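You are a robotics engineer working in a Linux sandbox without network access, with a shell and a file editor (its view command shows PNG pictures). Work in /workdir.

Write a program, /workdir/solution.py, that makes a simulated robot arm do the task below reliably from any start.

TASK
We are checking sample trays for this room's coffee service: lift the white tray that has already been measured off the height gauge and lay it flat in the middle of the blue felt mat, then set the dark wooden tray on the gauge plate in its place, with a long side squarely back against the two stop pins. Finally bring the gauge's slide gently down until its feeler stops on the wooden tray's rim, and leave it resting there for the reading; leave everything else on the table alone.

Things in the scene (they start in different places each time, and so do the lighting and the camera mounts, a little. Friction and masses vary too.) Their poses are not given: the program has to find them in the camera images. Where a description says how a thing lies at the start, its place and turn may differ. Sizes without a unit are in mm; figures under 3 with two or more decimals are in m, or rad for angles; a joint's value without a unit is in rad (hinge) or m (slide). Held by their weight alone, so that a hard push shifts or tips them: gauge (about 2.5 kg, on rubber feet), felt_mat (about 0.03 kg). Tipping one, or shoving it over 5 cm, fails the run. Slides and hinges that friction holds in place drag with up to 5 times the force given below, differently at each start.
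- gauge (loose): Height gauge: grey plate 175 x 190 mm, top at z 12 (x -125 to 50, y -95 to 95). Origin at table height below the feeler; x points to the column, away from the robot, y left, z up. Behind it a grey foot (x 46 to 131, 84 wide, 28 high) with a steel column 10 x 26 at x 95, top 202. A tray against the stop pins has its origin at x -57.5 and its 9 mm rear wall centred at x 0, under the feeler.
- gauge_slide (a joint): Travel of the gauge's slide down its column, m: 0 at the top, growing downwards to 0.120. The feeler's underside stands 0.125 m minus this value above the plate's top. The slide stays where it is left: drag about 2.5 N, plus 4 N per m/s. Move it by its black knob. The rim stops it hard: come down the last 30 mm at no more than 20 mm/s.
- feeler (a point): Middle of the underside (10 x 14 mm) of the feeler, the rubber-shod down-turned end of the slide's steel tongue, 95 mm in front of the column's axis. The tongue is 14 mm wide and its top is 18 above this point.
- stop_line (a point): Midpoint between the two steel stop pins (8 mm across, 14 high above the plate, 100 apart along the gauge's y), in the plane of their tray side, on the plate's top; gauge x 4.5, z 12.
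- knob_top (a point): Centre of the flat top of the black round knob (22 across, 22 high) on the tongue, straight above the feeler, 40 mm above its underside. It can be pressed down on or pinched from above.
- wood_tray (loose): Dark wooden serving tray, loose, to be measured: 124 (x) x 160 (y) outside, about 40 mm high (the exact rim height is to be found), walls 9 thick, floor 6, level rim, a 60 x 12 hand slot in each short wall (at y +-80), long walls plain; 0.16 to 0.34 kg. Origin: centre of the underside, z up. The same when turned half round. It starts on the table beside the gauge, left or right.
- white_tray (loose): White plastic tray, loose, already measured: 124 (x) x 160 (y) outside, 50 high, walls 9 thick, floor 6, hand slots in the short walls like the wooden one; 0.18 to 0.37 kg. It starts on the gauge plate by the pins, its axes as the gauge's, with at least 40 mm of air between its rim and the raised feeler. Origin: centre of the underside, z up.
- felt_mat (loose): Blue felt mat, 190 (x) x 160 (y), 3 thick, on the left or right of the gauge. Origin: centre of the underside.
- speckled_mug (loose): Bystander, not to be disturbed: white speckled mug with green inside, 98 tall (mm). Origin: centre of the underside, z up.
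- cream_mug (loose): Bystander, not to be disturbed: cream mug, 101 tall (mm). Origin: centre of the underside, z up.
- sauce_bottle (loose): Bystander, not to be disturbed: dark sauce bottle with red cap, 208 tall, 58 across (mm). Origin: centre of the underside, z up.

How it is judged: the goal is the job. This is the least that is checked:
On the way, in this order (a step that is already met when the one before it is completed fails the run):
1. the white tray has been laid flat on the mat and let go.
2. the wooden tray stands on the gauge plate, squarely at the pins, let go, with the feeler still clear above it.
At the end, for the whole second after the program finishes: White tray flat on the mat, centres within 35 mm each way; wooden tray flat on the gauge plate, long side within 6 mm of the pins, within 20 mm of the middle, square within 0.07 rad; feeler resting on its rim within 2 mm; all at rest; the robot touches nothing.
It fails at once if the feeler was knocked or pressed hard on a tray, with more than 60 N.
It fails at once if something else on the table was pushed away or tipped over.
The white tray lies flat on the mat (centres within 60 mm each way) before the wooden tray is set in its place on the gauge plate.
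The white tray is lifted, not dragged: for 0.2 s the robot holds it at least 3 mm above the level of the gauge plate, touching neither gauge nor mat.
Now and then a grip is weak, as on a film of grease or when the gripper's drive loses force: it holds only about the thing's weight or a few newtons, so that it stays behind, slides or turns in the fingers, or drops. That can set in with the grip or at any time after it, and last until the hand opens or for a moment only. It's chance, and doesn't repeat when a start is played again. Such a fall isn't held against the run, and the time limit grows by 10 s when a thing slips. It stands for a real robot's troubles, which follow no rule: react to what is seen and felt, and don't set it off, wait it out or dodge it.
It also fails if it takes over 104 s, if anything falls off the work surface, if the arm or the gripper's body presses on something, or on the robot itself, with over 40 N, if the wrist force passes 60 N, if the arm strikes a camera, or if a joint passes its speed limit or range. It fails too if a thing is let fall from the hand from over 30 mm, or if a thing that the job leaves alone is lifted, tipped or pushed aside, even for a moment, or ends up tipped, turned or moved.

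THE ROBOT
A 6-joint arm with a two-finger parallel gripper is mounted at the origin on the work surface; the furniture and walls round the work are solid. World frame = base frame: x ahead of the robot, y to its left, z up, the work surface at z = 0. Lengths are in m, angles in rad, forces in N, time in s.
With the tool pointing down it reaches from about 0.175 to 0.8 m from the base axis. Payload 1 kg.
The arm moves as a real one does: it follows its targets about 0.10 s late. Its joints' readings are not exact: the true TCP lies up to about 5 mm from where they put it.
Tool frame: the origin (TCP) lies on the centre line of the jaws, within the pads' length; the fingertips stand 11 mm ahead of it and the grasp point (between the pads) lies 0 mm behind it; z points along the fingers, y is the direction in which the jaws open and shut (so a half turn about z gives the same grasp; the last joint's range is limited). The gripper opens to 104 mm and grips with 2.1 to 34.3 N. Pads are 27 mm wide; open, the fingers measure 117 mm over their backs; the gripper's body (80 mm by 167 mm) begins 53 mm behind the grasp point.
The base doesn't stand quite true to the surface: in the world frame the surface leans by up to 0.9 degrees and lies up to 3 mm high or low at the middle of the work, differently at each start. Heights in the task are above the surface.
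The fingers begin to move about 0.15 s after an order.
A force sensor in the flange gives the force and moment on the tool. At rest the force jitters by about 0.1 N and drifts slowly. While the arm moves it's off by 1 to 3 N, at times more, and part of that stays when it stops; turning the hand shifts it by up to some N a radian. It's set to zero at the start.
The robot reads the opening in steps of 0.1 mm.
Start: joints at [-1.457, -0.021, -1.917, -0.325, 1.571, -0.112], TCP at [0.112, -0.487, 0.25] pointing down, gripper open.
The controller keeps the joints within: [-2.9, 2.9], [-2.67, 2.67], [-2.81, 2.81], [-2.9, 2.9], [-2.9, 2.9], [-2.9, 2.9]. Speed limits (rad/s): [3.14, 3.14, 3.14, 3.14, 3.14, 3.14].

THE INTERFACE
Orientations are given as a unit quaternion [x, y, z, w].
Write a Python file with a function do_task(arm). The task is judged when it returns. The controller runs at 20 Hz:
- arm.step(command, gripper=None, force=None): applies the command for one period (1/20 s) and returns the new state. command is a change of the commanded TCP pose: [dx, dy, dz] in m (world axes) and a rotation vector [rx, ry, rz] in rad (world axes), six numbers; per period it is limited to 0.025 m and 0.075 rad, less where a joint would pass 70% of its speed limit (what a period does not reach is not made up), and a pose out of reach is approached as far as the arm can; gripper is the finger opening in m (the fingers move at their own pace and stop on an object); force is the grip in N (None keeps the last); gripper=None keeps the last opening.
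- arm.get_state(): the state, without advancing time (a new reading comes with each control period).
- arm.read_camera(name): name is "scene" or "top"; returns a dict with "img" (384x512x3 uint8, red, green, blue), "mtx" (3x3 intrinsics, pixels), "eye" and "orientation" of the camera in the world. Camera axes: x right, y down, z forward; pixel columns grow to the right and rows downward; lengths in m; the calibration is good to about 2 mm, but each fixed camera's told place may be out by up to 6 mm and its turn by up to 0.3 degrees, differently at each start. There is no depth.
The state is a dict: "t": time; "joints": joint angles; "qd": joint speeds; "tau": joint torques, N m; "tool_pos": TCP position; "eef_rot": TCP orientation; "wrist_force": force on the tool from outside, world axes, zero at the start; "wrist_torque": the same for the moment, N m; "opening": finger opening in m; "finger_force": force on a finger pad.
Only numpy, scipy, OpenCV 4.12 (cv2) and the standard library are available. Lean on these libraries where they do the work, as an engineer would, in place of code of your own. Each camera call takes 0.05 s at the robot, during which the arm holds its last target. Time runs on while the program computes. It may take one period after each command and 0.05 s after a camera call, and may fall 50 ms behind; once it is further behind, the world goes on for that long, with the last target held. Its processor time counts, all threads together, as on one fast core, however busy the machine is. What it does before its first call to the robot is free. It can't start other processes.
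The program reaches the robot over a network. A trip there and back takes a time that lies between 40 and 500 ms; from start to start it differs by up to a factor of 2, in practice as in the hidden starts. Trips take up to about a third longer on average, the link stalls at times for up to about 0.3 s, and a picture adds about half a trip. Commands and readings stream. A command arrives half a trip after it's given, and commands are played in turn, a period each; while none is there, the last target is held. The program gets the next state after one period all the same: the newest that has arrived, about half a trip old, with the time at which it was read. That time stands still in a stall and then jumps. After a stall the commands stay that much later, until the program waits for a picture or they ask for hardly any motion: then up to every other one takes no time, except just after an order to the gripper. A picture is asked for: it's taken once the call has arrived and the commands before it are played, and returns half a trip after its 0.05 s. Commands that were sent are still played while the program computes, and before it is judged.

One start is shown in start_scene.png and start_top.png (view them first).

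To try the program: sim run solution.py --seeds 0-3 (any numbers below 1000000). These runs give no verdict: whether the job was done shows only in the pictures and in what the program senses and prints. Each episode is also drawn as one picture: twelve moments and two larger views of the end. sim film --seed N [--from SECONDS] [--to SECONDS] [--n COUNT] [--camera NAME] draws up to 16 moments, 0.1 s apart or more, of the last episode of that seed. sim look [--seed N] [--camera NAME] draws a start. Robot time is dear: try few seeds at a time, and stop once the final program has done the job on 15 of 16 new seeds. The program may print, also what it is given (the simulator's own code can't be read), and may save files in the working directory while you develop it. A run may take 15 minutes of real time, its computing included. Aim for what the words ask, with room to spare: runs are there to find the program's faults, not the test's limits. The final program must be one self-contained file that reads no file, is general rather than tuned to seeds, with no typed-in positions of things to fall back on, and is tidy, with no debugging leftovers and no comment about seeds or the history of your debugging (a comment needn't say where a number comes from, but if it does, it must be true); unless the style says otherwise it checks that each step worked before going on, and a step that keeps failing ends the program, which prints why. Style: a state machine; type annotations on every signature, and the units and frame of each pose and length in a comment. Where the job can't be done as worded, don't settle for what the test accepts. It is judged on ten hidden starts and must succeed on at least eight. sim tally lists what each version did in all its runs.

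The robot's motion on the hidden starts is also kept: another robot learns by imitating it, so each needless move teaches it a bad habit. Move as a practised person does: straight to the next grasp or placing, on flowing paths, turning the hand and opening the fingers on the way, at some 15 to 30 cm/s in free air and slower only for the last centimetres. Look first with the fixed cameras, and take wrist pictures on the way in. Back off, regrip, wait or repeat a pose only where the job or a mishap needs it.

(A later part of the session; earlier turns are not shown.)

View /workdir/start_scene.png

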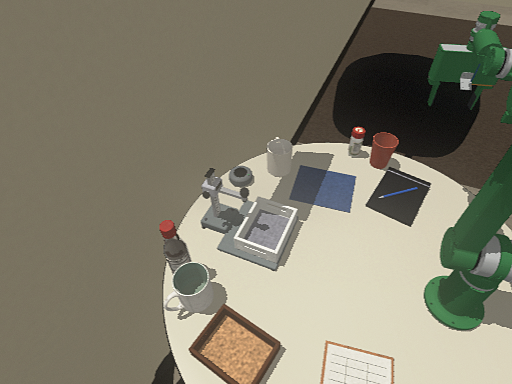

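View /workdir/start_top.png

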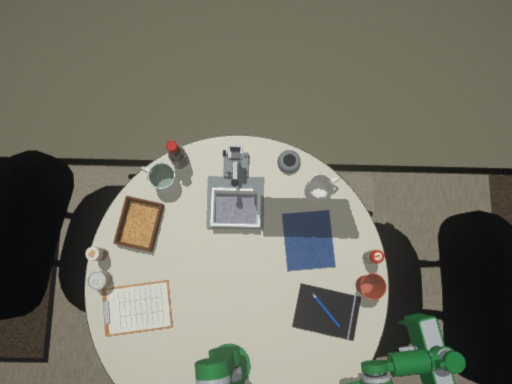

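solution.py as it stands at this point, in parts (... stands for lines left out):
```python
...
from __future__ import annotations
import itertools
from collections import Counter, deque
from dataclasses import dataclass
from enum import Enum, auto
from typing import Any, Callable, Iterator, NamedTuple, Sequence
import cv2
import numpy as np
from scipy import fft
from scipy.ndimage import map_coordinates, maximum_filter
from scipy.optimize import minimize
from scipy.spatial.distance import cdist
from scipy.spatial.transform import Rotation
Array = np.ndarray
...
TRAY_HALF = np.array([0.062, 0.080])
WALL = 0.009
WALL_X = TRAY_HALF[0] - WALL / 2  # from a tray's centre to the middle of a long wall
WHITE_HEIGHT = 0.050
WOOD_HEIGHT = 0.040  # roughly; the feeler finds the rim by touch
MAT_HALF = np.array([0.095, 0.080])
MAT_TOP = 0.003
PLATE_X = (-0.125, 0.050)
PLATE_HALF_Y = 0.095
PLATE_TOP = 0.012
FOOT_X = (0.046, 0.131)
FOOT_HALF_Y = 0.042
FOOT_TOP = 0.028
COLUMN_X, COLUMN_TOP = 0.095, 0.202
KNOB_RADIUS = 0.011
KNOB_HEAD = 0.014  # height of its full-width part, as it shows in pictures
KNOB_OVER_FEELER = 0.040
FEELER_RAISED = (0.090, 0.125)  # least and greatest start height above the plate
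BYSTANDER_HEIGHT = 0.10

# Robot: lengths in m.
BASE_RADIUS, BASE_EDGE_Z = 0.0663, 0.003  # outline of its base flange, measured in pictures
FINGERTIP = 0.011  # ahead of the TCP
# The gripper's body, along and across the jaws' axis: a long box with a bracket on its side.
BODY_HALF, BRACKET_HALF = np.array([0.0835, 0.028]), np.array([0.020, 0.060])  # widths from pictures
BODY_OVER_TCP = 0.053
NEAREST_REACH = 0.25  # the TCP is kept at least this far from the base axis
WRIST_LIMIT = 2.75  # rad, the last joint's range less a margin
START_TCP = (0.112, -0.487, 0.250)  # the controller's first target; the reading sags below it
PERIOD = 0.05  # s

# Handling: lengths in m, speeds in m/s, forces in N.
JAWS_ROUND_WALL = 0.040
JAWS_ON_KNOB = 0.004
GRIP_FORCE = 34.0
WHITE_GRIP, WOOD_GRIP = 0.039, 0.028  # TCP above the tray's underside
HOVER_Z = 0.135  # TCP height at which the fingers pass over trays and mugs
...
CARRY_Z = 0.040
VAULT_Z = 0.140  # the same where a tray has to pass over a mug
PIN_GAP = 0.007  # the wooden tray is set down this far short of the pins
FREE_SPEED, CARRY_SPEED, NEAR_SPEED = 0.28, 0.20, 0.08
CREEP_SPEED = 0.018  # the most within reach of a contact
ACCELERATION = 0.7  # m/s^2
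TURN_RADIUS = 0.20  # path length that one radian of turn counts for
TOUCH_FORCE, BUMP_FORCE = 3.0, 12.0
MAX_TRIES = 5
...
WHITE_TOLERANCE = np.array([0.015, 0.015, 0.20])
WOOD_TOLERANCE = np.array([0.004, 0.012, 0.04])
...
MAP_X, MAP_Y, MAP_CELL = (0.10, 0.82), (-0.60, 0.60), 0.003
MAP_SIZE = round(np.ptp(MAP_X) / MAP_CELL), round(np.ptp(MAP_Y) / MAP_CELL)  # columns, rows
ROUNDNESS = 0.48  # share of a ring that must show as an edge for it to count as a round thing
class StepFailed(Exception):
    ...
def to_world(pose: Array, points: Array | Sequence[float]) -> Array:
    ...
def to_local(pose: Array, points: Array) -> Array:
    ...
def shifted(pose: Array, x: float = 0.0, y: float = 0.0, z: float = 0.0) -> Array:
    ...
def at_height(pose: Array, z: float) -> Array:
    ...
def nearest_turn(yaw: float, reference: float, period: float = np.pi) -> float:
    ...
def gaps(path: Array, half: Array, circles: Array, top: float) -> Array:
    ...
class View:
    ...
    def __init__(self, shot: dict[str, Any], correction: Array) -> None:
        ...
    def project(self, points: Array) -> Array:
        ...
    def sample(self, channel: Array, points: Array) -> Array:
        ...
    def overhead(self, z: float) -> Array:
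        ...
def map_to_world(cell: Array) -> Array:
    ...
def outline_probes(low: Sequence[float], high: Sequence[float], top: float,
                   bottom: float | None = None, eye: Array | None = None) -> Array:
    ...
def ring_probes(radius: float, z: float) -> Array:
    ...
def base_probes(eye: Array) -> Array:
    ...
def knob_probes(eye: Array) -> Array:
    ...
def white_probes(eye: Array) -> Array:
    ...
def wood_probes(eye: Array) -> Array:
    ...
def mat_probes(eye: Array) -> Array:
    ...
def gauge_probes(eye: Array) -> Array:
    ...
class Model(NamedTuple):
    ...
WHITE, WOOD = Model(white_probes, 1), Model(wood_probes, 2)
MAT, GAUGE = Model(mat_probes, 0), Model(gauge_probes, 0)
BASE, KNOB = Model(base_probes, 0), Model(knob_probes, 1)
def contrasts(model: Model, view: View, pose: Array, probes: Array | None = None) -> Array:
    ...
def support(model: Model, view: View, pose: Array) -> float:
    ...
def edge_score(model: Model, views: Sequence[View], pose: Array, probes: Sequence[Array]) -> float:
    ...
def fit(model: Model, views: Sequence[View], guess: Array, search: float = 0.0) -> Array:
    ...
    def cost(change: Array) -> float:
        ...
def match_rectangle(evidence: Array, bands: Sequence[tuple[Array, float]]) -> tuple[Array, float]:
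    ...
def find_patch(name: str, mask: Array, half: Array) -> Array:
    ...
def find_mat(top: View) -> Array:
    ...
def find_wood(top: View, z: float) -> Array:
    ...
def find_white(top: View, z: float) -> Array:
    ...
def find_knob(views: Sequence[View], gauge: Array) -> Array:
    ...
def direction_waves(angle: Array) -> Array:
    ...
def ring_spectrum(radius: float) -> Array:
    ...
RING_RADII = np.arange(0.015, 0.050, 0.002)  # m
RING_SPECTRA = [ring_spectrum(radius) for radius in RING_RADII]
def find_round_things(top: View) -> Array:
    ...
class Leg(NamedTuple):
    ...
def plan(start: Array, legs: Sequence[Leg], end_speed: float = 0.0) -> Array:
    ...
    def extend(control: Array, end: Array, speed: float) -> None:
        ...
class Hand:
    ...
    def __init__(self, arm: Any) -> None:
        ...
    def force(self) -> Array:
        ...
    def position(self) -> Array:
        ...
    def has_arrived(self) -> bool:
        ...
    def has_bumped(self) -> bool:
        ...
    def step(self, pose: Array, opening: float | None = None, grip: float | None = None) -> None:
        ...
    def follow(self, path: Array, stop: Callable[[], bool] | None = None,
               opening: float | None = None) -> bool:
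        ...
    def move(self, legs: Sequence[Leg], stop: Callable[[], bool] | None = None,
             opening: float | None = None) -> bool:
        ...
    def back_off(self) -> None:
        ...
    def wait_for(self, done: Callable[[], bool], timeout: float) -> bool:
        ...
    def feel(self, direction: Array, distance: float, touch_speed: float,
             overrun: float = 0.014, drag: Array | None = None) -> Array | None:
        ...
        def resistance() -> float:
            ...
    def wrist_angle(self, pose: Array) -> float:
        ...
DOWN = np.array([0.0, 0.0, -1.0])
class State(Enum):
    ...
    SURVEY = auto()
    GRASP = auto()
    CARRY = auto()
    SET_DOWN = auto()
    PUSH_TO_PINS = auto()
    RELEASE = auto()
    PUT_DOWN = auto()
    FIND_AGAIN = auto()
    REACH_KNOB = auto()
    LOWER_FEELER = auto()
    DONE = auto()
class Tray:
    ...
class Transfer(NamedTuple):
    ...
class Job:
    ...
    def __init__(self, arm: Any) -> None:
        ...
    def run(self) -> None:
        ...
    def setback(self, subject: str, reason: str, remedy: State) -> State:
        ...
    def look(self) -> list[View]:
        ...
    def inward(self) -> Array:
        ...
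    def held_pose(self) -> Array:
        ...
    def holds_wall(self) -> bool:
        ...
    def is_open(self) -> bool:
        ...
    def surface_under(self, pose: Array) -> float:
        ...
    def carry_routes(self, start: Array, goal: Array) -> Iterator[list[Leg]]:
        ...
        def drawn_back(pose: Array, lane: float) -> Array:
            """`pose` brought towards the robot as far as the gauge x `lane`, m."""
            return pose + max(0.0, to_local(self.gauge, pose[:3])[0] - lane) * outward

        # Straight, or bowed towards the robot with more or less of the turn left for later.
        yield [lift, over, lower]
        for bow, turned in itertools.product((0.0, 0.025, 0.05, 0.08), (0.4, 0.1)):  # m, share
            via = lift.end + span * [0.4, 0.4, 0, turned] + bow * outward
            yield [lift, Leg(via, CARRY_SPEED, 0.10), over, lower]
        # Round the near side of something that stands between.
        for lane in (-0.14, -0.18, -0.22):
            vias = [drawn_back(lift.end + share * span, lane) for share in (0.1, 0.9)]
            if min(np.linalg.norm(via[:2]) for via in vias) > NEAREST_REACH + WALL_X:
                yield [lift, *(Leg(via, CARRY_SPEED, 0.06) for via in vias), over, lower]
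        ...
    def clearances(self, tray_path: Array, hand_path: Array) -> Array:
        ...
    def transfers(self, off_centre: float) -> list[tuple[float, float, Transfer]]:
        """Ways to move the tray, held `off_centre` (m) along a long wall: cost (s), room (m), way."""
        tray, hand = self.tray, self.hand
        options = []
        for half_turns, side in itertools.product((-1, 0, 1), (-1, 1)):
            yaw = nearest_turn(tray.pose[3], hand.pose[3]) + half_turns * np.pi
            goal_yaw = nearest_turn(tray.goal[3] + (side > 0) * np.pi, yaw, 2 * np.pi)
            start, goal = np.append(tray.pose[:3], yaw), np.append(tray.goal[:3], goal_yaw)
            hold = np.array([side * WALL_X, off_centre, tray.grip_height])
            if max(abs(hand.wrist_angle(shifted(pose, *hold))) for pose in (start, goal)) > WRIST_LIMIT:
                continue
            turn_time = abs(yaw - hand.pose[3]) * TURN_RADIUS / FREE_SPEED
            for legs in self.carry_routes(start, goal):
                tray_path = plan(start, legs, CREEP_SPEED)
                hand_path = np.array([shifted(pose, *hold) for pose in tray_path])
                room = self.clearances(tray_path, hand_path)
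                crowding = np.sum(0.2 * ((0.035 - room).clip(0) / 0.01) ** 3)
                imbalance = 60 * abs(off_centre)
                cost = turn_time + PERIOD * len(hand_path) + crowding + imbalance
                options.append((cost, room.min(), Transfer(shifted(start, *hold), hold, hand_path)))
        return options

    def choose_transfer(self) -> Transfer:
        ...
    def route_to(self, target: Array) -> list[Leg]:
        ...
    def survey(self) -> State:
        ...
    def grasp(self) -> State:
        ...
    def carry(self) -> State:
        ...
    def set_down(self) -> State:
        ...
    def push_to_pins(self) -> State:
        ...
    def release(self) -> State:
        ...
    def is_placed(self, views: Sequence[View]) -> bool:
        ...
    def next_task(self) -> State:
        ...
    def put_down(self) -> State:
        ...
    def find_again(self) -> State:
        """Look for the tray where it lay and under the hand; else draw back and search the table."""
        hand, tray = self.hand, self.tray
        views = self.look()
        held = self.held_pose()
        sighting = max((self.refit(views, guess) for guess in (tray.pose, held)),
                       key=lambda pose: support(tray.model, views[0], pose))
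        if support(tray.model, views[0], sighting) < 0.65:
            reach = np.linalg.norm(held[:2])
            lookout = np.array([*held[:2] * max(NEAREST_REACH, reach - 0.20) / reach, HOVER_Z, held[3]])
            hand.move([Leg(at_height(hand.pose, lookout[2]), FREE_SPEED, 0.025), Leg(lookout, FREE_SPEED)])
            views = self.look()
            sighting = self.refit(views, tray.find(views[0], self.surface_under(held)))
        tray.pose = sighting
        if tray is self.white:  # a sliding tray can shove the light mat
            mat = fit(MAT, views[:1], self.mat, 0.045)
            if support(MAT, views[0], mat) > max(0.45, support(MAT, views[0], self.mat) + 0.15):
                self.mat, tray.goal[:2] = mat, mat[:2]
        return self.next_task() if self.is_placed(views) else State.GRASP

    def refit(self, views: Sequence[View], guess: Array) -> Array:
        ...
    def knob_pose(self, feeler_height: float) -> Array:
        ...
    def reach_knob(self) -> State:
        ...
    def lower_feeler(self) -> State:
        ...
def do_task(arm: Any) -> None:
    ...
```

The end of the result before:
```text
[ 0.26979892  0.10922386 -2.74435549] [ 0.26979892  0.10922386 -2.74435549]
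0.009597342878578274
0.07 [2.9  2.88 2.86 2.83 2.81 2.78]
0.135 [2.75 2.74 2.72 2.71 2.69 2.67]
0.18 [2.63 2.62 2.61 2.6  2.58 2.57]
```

```bash
cd /workdir; python - <<'E'
s=open('tail.py').read()
def rep(a,b):
    global s
    assert a in s,a
    s=s.replace(a,b)
rep('''            if min(np.linalg.norm(via[:2]) for via in vias) > NEAREST_REACH + WALL_X:
                yield''','''            yield''')
rep('''                room = self.clearances(''','''                if np.any(np.hypot(*hand_path[:, :2].T) + hand_path[:, 2] < ELBOW_REACH):
                    continue
                room = self.clearances(''')
rep('''            lookout = np.array([*held[:2] * max(NEAREST_REACH, reach - 0.20) / reach, HOVER_Z, held[3]])''','''            drawn_in = max(reach - 0.20, ELBOW_REACH - HOVER_Z + 0.03)  # m from the base axis
            lookout = np.array([*held[:2] * drawn_in / reach, HOVER_Z, held[3]])''')
open('tail.py','w').write(s)
s=open('head.py').read()
rep("NEAREST_REACH = 0.25  # the TCP is kept at least this far from the base axis","ELBOW_REACH = 0.365  # TCP's distance from the base axis plus its height: less folds the elbow too far")
open('head.py','w').write(s)
E
cat head.py tail.py > solution.py; python mock.py | cut -d'|' -f1; python -m pyflakes solution.py 2>&1 | head; awk 'length>110' solution.py; sed -n 1,95p solution.py
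```

```text
  0 0.22 0.04  21mm 2.0s z 40 turn   4 /  27mm 2.6s z 40 turn  22 r0.32 j2.3 
  1 0.22 0.05  -1mm 2.2s z 40 turn  -8 /  27mm 3.0s z 40 turn -40 r0.35 j1.3 
  2 0.22 0.08  23mm 2.2s z 40 turn   9 /  27mm 3.3s z 40 turn  99 r0.32 j2.1 
  3 0.22 0.05  24mm 1.9s z 40 turn   5 /  24mm 3.2s z 40 turn  51 r0.30 j2.0 
  4 0.21 0.04   6mm 2.1s z 40 turn   6 /  28mm 2.7s z 40 turn -43 r0.36 j1.6 
  5 0.24 0.05  23mm 2.6s z 40 turn   9 /  28mm 2.9s z 40 turn  78 r0.37 j2.4 
  6 0.26 0.05  21mm 2.4s z 40 turn   6 /  27mm 3.1s z 40 turn  53 r0.34 j2.1 
  7 0.25 0.04  23mm 2.0s z 40 turn   5 /  28mm 2.9s z 40 turn -79 r0.36 j1.4 
  8 0.23 0.04  22mm 1.9s z 40 turn  -6 /  28mm 3.1s z 40 turn  97 r0.35 j2.0 
  9 0.24 0.05  21mm 2.1s z 40 turn  -2 /  28mm 2.6s z 40 turn  45 r0.34 j1.9 
 10 0.25 0.04  22mm 2.1s z 40 turn  12 /  27mm 2.3s z 40 turn -31 r0.34 j1.7 
 11 0.26 0.05  23mm 2.2s z 40 turn  13 /  27mm 2.8s z 40 turn -62 r0.35 j1.6 
 12 0.23 0.13  23mm 2.3s z 40 turn   5 /  28mm 3.5s z 40 turn-119 r0.36 j1.6 
 13 0.24 0.05  23mm 2.4s z 40 turn   4 /  28mm 2.9s z 40 turn -70 r0.35 j1.6 
 14 0.24 0.05  24mm 2.0s z 40 turn   3 /  28mm 3.0s z 40 turn -26 r0.31 j2.2 
 15 0.24 0.05  23mm 2.0s z 40 turn  14 /  28mm 2.5s z 40 turn  -1 r0.35 j2.2 
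 16 0.25 0.04  22mm 1.9s z 40 turn   9 /  28mm 2.1s z 40 turn -16 r0.33 j1.8 
 17 0.24 0.04  23mm 2.0s z 40 turn  -4 /  28mm 2.5s z 40 turn  15 r0.35 j2.4 
 18 0.24 0.17  23mm 1.8s z 40 turn   1 /  27mm 3.7s z 40 turn-122 r0.34 j1.6 
 19 0.23 0.09  23mm 2.4s z 40 turn   9 /  27mm 3.6s z 40 turn-120 r0.34 j1.7 
 20 0.23 0.04  24mm 2.5s z 40 turn   3 /  28mm 3.0s z 40 turn  52 r0.37 j2.1 
 21 0.25 0.16  20mm 1.9s z 40 turn  10 /  27mm 3.8s z 40 turn  98 r0.31 j2.1 
 22 0.23 0.04  22mm 2.5s z 40 turn   1 /  28mm 2.1s z 40 turn   2 r0.34 j2.1 
 23 0.22 0.03  23mm 2.4s z 40 turn   5 /  25mm 3.2s z 40 turn -98 r0.31 j1.7 
100 0.25 0.05  21mm 2.1s z 40 turn   8 /  28mm 3.1s z 40 turn  62 r0.35 j2.2 
101 0.23 0.04  24mm 1.8s z 40 turn  -0 /  27mm 2.8s z 40 turn  68 r0.30 j2.3 
102 0.23 0.04  21mm 2.7s z 40 turn  10 /  21mm 2.3s z 40 turn  24 r0.30 j2.7 
103 0.24 0.04  21mm 4.0s z140 turn -12 /  25mm 2.3s z 40 turn  36 r0.28 j2.7 
104 0.24 0.04  21mm 2.4s z 40 turn   6 /  27mm 2.4s z 40 turn   4 r0.31 j2.2 
105 0.24 0.05  22mm 2.1s z 40 turn  -0 /  27mm 2.6s z 40 turn  10 r0.34 j2.2 
106 0.25 0.10  23mm 2.2s z 40 turn  -5 /  27mm 3.6s z 40 turn 118 r0.37 j2.2 
107 0.24 0.03  22mm 2.7s z 40 turn   2 /  21mm 2.5s z 40 turn -26 r0.34 j2.1 
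108 0.24 0.04  23mm 2.4s z 40 turn  -2 /  28mm 2.8s z 40 turn -50 r0.34 j1.5 
109 0.23 0.22  23mm 2.7s z 40 turn   7 /   9mm 4.2s z 40 turn 163 r0.32 j2.1 
110 0.23 0.05  23mm 2.3s z 40 turn   2 /  28mm 3.0s z 40 turn  58 r0.36 j2.1 
111 0.23 0.04  22mm 2.2s z 40 turn   3 /  27mm 2.4s z 40 turn  12 r0.31 j1.9 
112 0.21 0.03  24mm 2.6s z 40 turn   9 /  27mm 3.8s z 40 turn-142 r0.31 j1.8 
113 0.23 0.05  23mm 2.4s z 40 turn   1 /  27mm 2.6s z 40 turn  26 r0.35 j2.6 
114 0.24 0.05  22mm 2.2s z 40 turn   3 /  27mm 3.2s z 40 turn -59 r0.35 j1.3 
115 0.25 0.05  23mm 2.1s z 40 turn  -3 /  27mm 2.2s z 40 turn  -2 r0.36 j2.0 
"""Swap the trays on a height gauge, then lower the gauge's feeler onto the new tray.

Units are m, rad, s and N. Positions are in the world frame (the robot's base, z up)
unless a comment names another frame.

A *pose* is [x, y, z, yaw] in the world frame:
  - of a thing: its origin, and the heading of its x axis;
  - of the hand: the TCP, and the heading of the jaws' axis, fingers pointing down.

The trays are wider than the jaws open, so each is pinched by a long wall.
The cameras give the places; every height of contact and the stop pins are found by touch.
"""
from __future__ import annotations

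import itertools
from collections import Counter, deque
from dataclasses import dataclass
from enum import Enum, auto
from typing import Any, Callable, Iterator, NamedTuple, Sequence

import cv2
import numpy as np
from scipy import fft
from scipy.ndimage import map_coordinates, maximum_filter
from scipy.optimize import minimize
from scipy.spatial.distance import cdist
from scipy.spatial.transform import Rotation

Array = np.ndarray

# Things: lengths in m, each in the thing's own frame.
TRAY_HALF = np.array([0.062, 0.080])
WALL = 0.009
WALL_X = TRAY_HALF[0] - WALL / 2  # from a tray's centre to the middle of a long wall
WHITE_HEIGHT = 0.050
WOOD_HEIGHT = 0.040  # roughly; the feeler finds the rim by touch
MAT_HALF = np.array([0.095, 0.080])
MAT_TOP = 0.003
PLATE_X = (-0.125, 0.050)
PLATE_HALF_Y = 0.095
PLATE_TOP = 0.012
FOOT_X = (0.046, 0.131)
FOOT_HALF_Y = 0.042
FOOT_TOP = 0.028
COLUMN_X, COLUMN_TOP = 0.095, 0.202
KNOB_RADIUS = 0.011
KNOB_HEAD = 0.014  # height of its full-width part, as it shows in pictures
KNOB_OVER_FEELER = 0.040
FEELER_RAISED = (0.090, 0.125)  # least and greatest start height above the plate
BYSTANDER_HEIGHT = 0.10

# Robot: lengths in m.
BASE_RADIUS, BASE_EDGE_Z = 0.0663, 0.003  # outline of its base flange, measured in pictures
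FINGERTIP = 0.011  # ahead of the TCP
# The gripper's body, along and across the jaws' axis: a long box with a bracket on its side.
BODY_HALF, BRACKET_HALF = np.array([0.0835, 0.028]), np.array([0.020, 0.060])  # widths from pictures
BODY_OVER_TCP = 0.053
ELBOW_REACH = 0.365  # TCP's distance from the base axis plus its height: less folds the elbow too far
WRIST_LIMIT = 2.75  # rad, the last joint's range less a margin
START_TCP = (0.112, -0.487, 0.250)  # the controller's first target; the reading sags below it
PERIOD = 0.05  # s

# Handling: lengths in m, speeds in m/s, forces in N.
JAWS_ROUND_WALL = 0.040
JAWS_ON_KNOB = 0.004
GRIP_FORCE = 34.0
WHITE_GRIP, WOOD_GRIP = 0.039, 0.028  # TCP above the tray's underside
HOVER_Z = 0.135  # TCP height at which the fingers pass over trays and mugs
# Height of a lifted tray's underside: over the pins, its rim still under the feeler, and so
# high that the fingers come off a tray that stays behind instead of dragging it along.
CARRY_Z = 0.040
VAULT_Z = 0.140  # the same where a tray has to pass over a mug
PIN_GAP = 0.007  # the wooden tray is set down this far short of the pins
FREE_SPEED, CARRY_SPEED, NEAR_SPEED = 0.28, 0.20, 0.08
CREEP_SPEED = 0.018  # the most within reach of a contact
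ACCELERATION = 0.7  # m/s^2
TURN_RADIUS = 0.20  # path length that one radian of turn counts for
TOUCH_FORCE, BUMP_FORCE = 3.0, 12.0
MAX_TRIES = 5

# How far a tray may be seen from its goal: x, y (m, the goal's frame) and yaw (rad).
WHITE_TOLERANCE = np.array([0.015, 0.015, 0.20])
WOOD_TOLERANCE = np.array([0.004, 0.012, 0.04])

# Overhead map of the surface within reach: world x and y limits and cell size, m.
MAP_X, MAP_Y, MAP_CELL = (0.10, 0.82), (-0.60, 0.60), 0.003
MAP_SIZE = round(np.ptp(MAP_X) / MAP_CELL), round(np.ptp(MAP_Y) / MAP_CELL)  # columns, rows
ROUNDNESS = 0.48  # share of a ring that must show as an edge for it to count as a round thing


class StepFailed(Exception):
    """A step did not work and cannot be mended; the message says why."""


# ---------------------------------------------------------------- geometry
```

```bash
cd /workdir; sim run solution.py --seeds 200-207 | grep -v "printed:\|drawn"; sim tally | tail -1
```

```text
seed 200: ran (34.63 s, 0.24 s of it while the program computed)
  peaks (forces smoothed over 0.04 s; joint_speed as a share of its limit): {'wrist_N': 29.96, 'joint_speed': 0.45}
    Done: the white tray is on the mat and the feeler rests on the wooden tray's rim.
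seed 201: ran (35.13 s, 0.26 s of it while the program computed)
  peaks (forces smoothed over 0.04 s; joint_speed as a share of its limit): {'wrist_N': 25.11, 'joint_speed': 0.42}
    Done: the white tray is on the mat and the feeler rests on the wooden tray's rim.
seed 202: ran (34.86 s, 0.26 s of it while the program computed)
  peaks (forces smoothed over 0.04 s; joint_speed as a share of its limit): {'wrist_N': 27.08, 'joint_speed': 0.41}
    Done: the white tray is on the mat and the feeler rests on the wooden tray's rim.
seed 203: ran (33.4 s, 0.25 s of it while the program computed)
  peaks (forces smoothed over 0.04 s; joint_speed as a share of its limit): {'wrist_N': 27.46, 'joint_speed': 0.42}
    Done: the white tray is on the mat and the feeler rests on the wooden tray's rim.
seed 204: ran (34.3 s, 0.33 s of it while the program computed)
  peaks (forces smoothed over 0.04 s; joint_speed as a share of its limit): {'wrist_N': 16.89, 'joint_speed': 0.43}
    Done: the white tray is on the mat and the feeler rests on the wooden tray's rim.
seed 205: ran (35.17 s, 0.23 s of it while the program computed)
  peaks (forces smoothed over 0.04 s; joint_speed as a share of its limit): {'wrist_N': 29.36, 'joint_speed': 0.41}
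    Done: the white tray is on the mat and the feeler rests on the wooden tray's rim.
seed 206: ran (32.12 s, 0.24 s of it while the program computed)
  peaks (forces smoothed over 0.04 s; joint_speed as a share of its limit): {'wrist_N': 14.01, 'joint_speed': 0.41}
    Done: the white tray is on the mat and the feeler rests on the wooden tray's rim.
seed 207: ran (31.79 s, 0.31 s of it while the program computed)
  peaks (forces smoothed over 0.04 s; joint_speed as a share of its limit): {'wrist_N': 24.06, 'joint_speed': 0.44}
    Done: the white tray is on the mat and the feeler rests on the wooden tray's rim.
8 run
version 9, solution.py as it stands: 8 runs, on seeds 200-207; peak wrist force 30 N, highest fall 0 mm, largest shift of a thing to be left alone 0 mm
```

```bash
cd /workdir; sim run solution.py --seeds 208-215 | grep -v "printed:\|drawn"; sim tally | tail -1; python - <<'E'
import cv2,glob,numpy as np
for k in range(2):
    ims=[]
    for s in range(200+8*k,208+8*k):
        i=cv2.imread(glob.glob(f'/workdir/pics/film_*_{s}.png')[0])
        im=np.hstack([i[810:1125,95:490],i[810:1125,735:1130]]);im=cv2.resize(im,None,fx=1.25,fy=1.25,interpolation=cv2.INTER_CUBIC)
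        cv2.putText(im,str(s),(5,22),0,.7,(0,255,255),2);ims.append(im)
    cv2.imwrite(f'/workdir/pics/fin{k}.png',np.vstack([np.hstack(ims[j:j+2]) for j in range(0,8,2)]))
import ast,re
src=open('/workdir/solution.py').read();t=ast.parse(src)
print('unannotated',[f.name for f in ast.walk(t) if isinstance(f,ast.FunctionDef) and (f.returns is None or any(a.annotation is None and a.arg!='self' for a in f.args.args))])
names={f.name for f in ast.walk(t) if isinstance(f,ast.FunctionDef)}|{n.id for n in ast.walk(t) if isinstance(n,ast.Name) and isinstance(n.ctx,ast.Store)}
print('unused',[n for n in names if len(re.findall(r'\b'+n+r'\b',src))<2])
E
grep -n "print(\|open(\|seed" solution.py
```

View /workdir/pics/fin0.png

View /workdir/pics/fin1.png

```text
seed 208: ran (33.11 s, 0.24 s of it while the program computed)
  peaks (forces smoothed over 0.04 s; joint_speed as a share of its limit): {'wrist_N': 22.7, 'joint_speed': 0.47}
    Done: the white tray is on the mat and the feeler rests on the wooden tray's rim.
seed 209: ran (33.77 s, 0.25 s of it while the program computed)
  peaks (forces smoothed over 0.04 s; joint_speed as a share of its limit): {'wrist_N': 22.11, 'joint_speed': 0.42}
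    4.7 s, white tray: the grip gave way; trying again.
    Done: the white tray is on the mat and the feeler rests on the wooden tray's rim.
seed 210: ran (33.35 s, 0.32 s of it while the program computed)
  peaks (forces smoothed over 0.04 s; joint_speed as a share of its limit): {'wrist_N': 24.57, 'joint_speed': 0.43}
    Done: the white tray is on the mat and the feeler rests on the wooden tray's rim.
seed 211: ran (33.78 s, 0.25 s of it while the program computed)
  peaks (forces smoothed over 0.04 s; joint_speed as a share of its limit): {'wrist_N': 20.59, 'joint_speed': 0.41}
    Done: the white tray is on the mat and the feeler rests on the wooden tray's rim.
seed 212: ran (39.7 s, 0.25 s of it while the program computed)
  peaks (forces smoothed over 0.04 s; joint_speed as a share of its limit): {'wrist_N': 20.47, 'joint_speed': 0.43}
    15.6 s, wooden tray: the grip gave way; trying again.
    Done: the white tray is on the mat and the feeler rests on the wooden tray's rim.
seed 213: ran (36.0 s, 0.3 s of it while the program computed)
  peaks (forces smoothed over 0.04 s; joint_speed as a share of its limit): {'wrist_N': 30.03, 'joint_speed': 0.44}
    Done: the white tray is on the mat and the feeler rests on the wooden tray's rim.
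seed 214: ran (37.79 s, 0.32 s of it while the program computed)
  peaks (forces smoothed over 0.04 s; joint_speed as a share of its limit): {'wrist_N': 35.9, 'joint_speed': 0.4}
    5.0 s, white tray: the grip gave way; trying again.
    Done: the white tray is on the mat and the feeler rests on the wooden tray's rim.
seed 215: ran (32.89 s, 0.23 s of it while the program computed)
  peaks (forces smoothed over 0.04 s; joint_speed as a share of its limit): {'wrist_N': 19.43, 'joint_speed': 0.42}
    Done: the white tray is on the mat and the feeler rests on the wooden tray's rim.
8 run
version 9, solution.py as it stands: 16 runs, on seeds 200-215; peak wrist force 36 N, highest fall 0 mm, largest shift of a thing to be left alone 0 mm
unannotated []
unused ['do_task']
598:            print(f"Stopped in {state.name}: {reason}.")
605:        print(f"{self.hand.state['t']:.1f} s, {subject}: {reason}; trying again.")
625:    def is_open(self) -> bool:
930:        print("Done: the white tray is on the mat and the feeler rests on the wooden tray's rim.")
```

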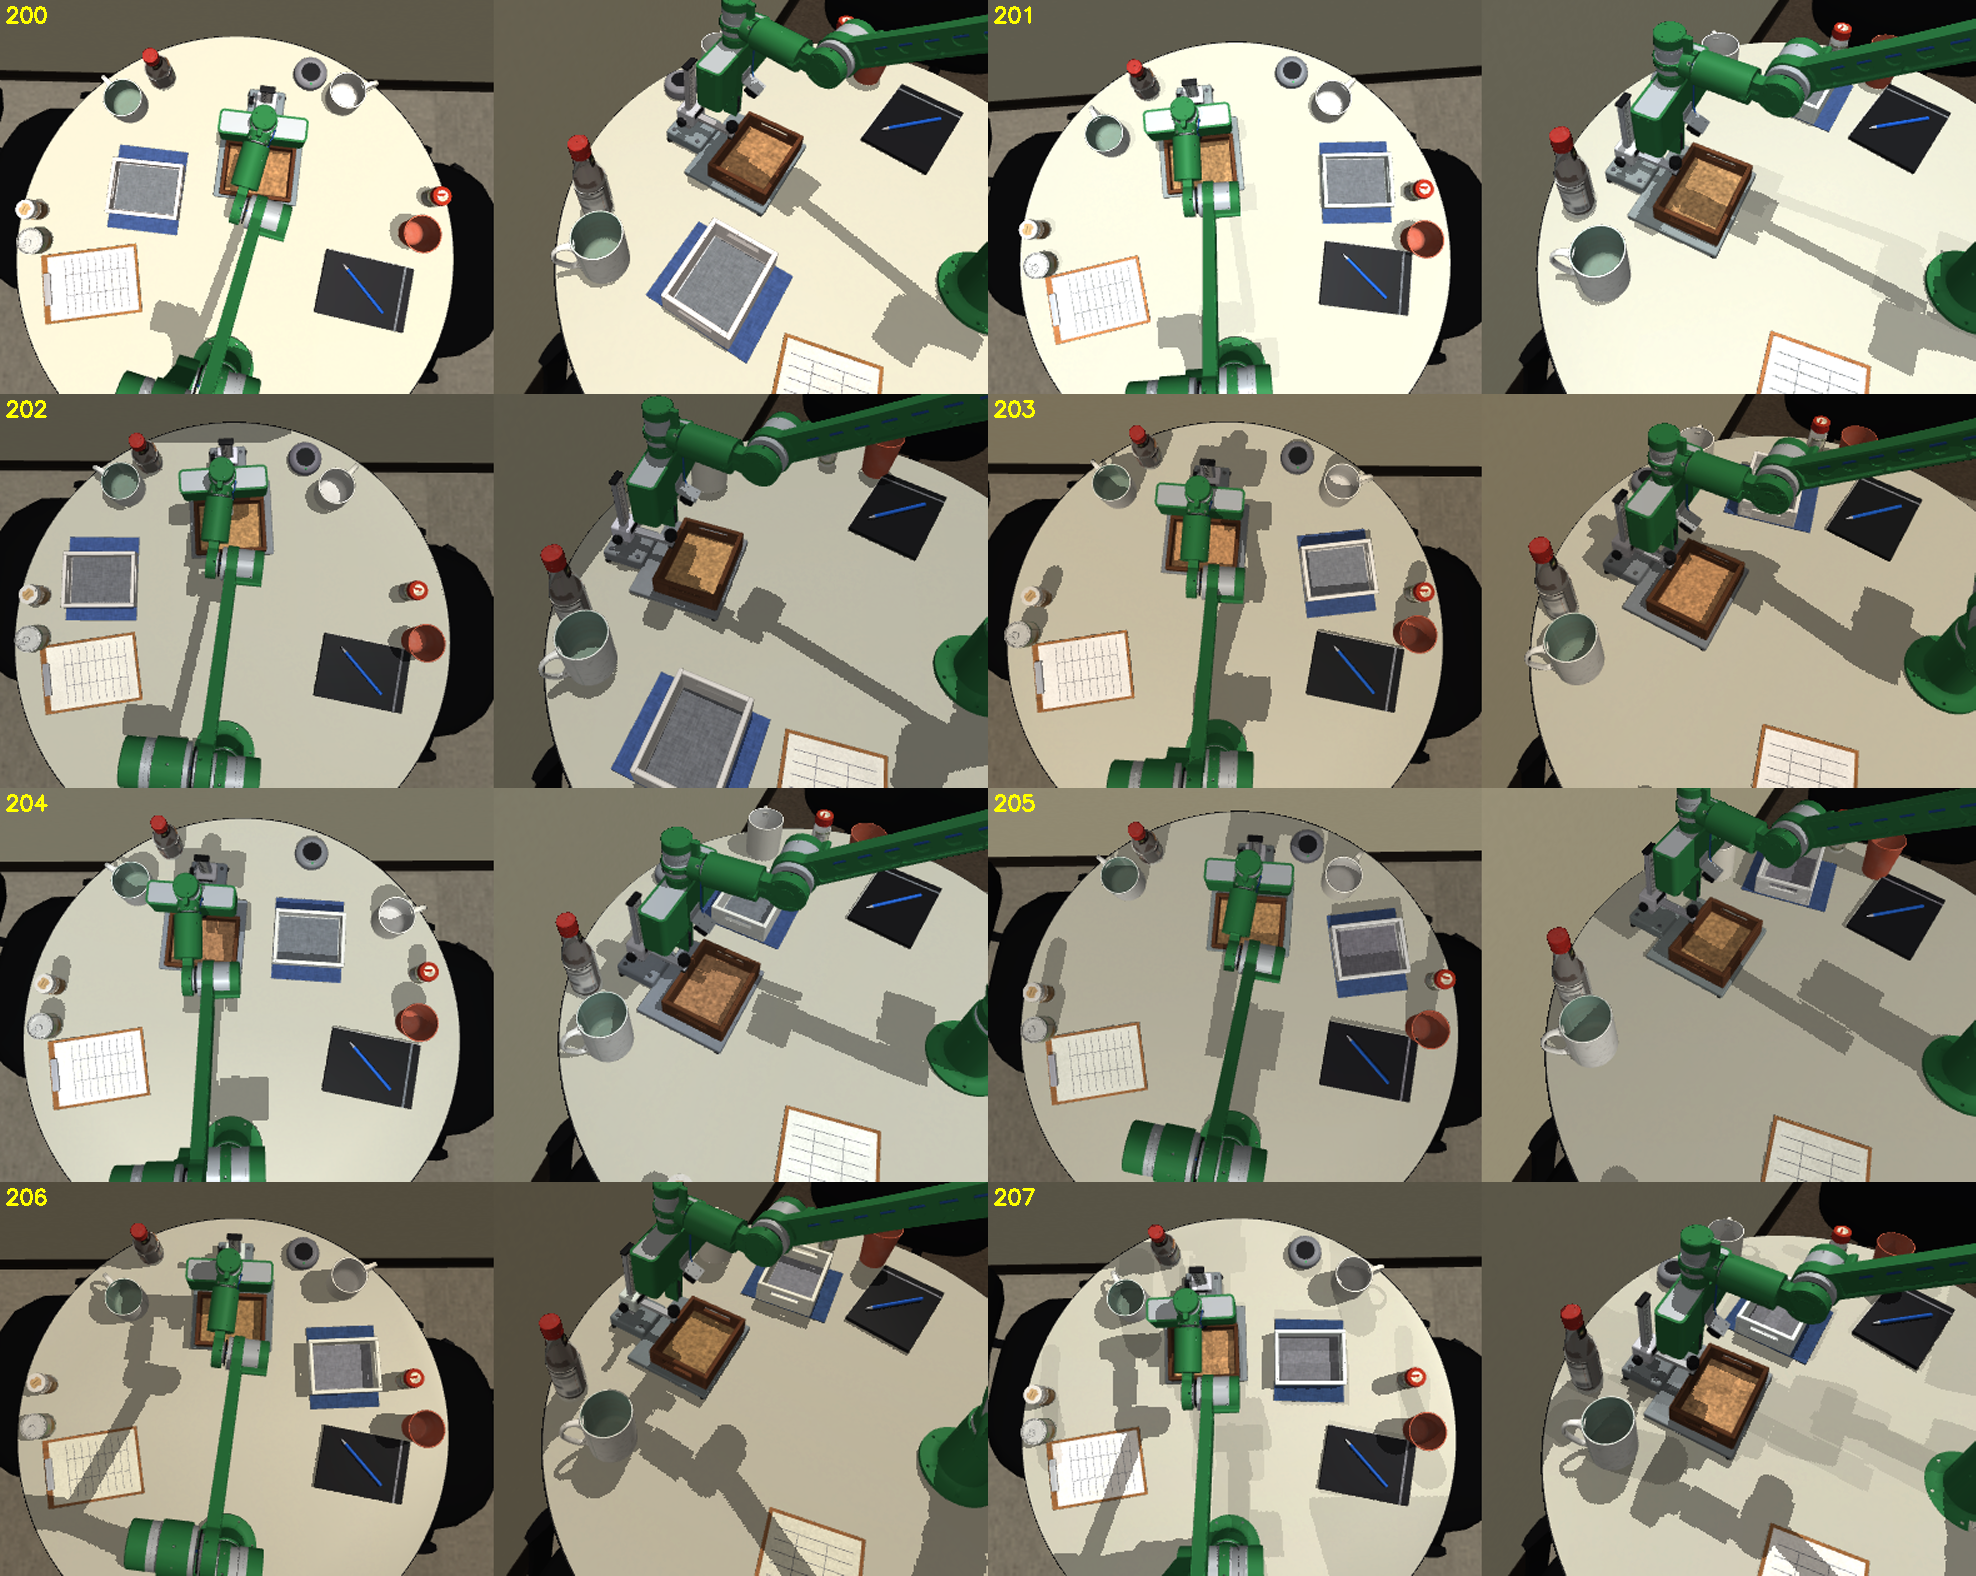

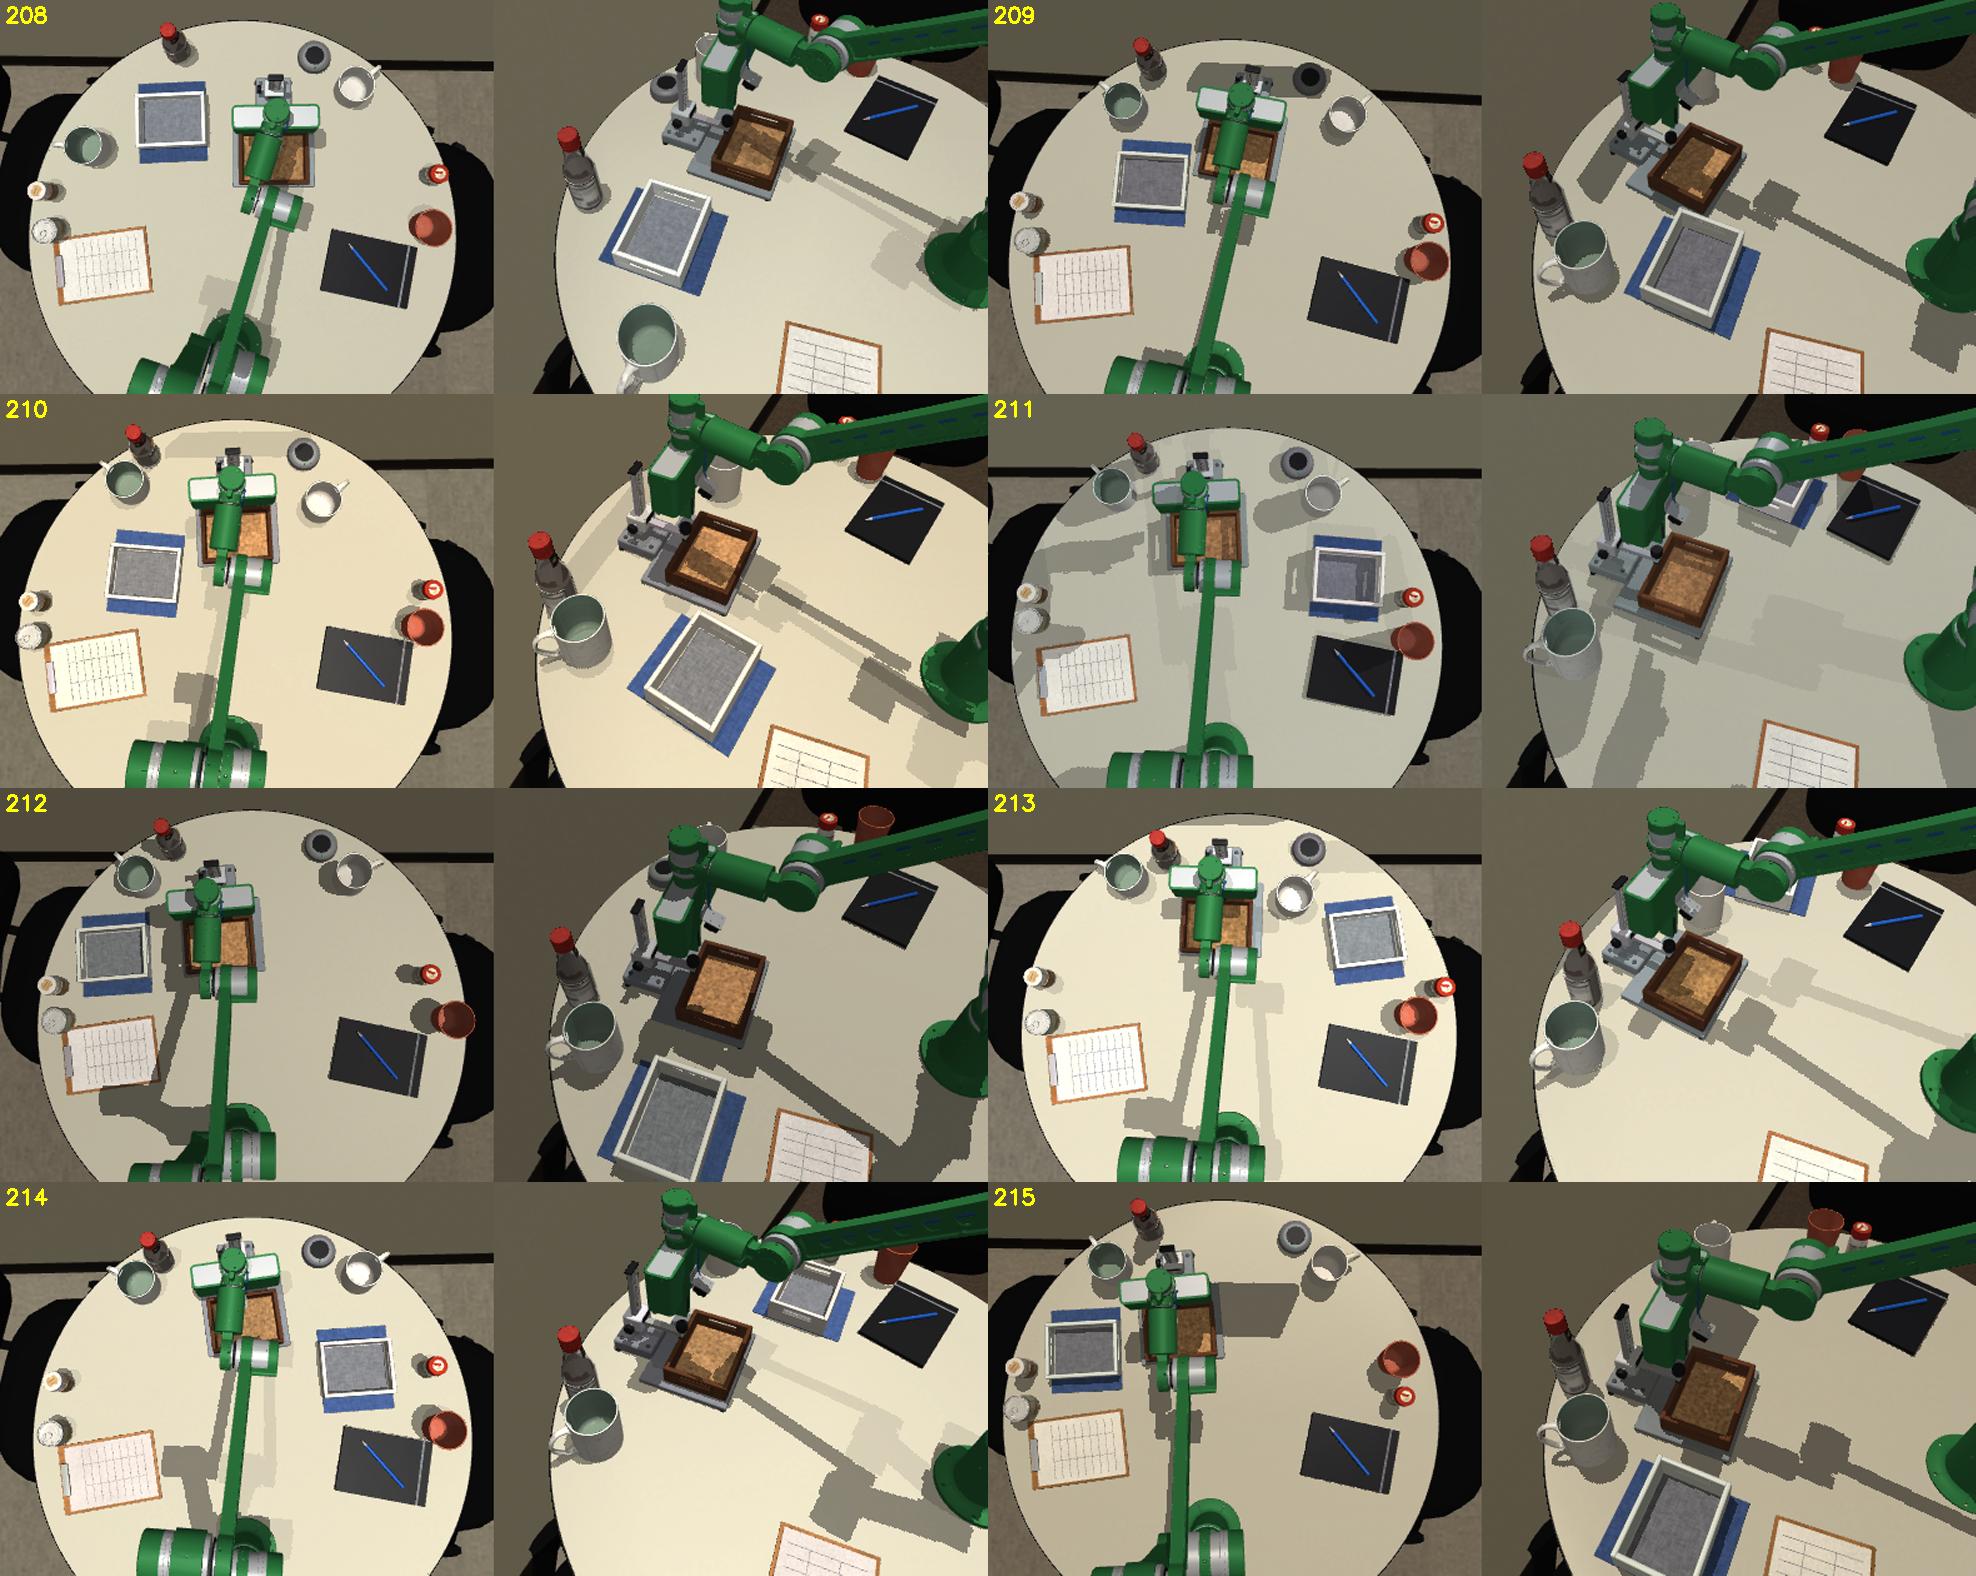

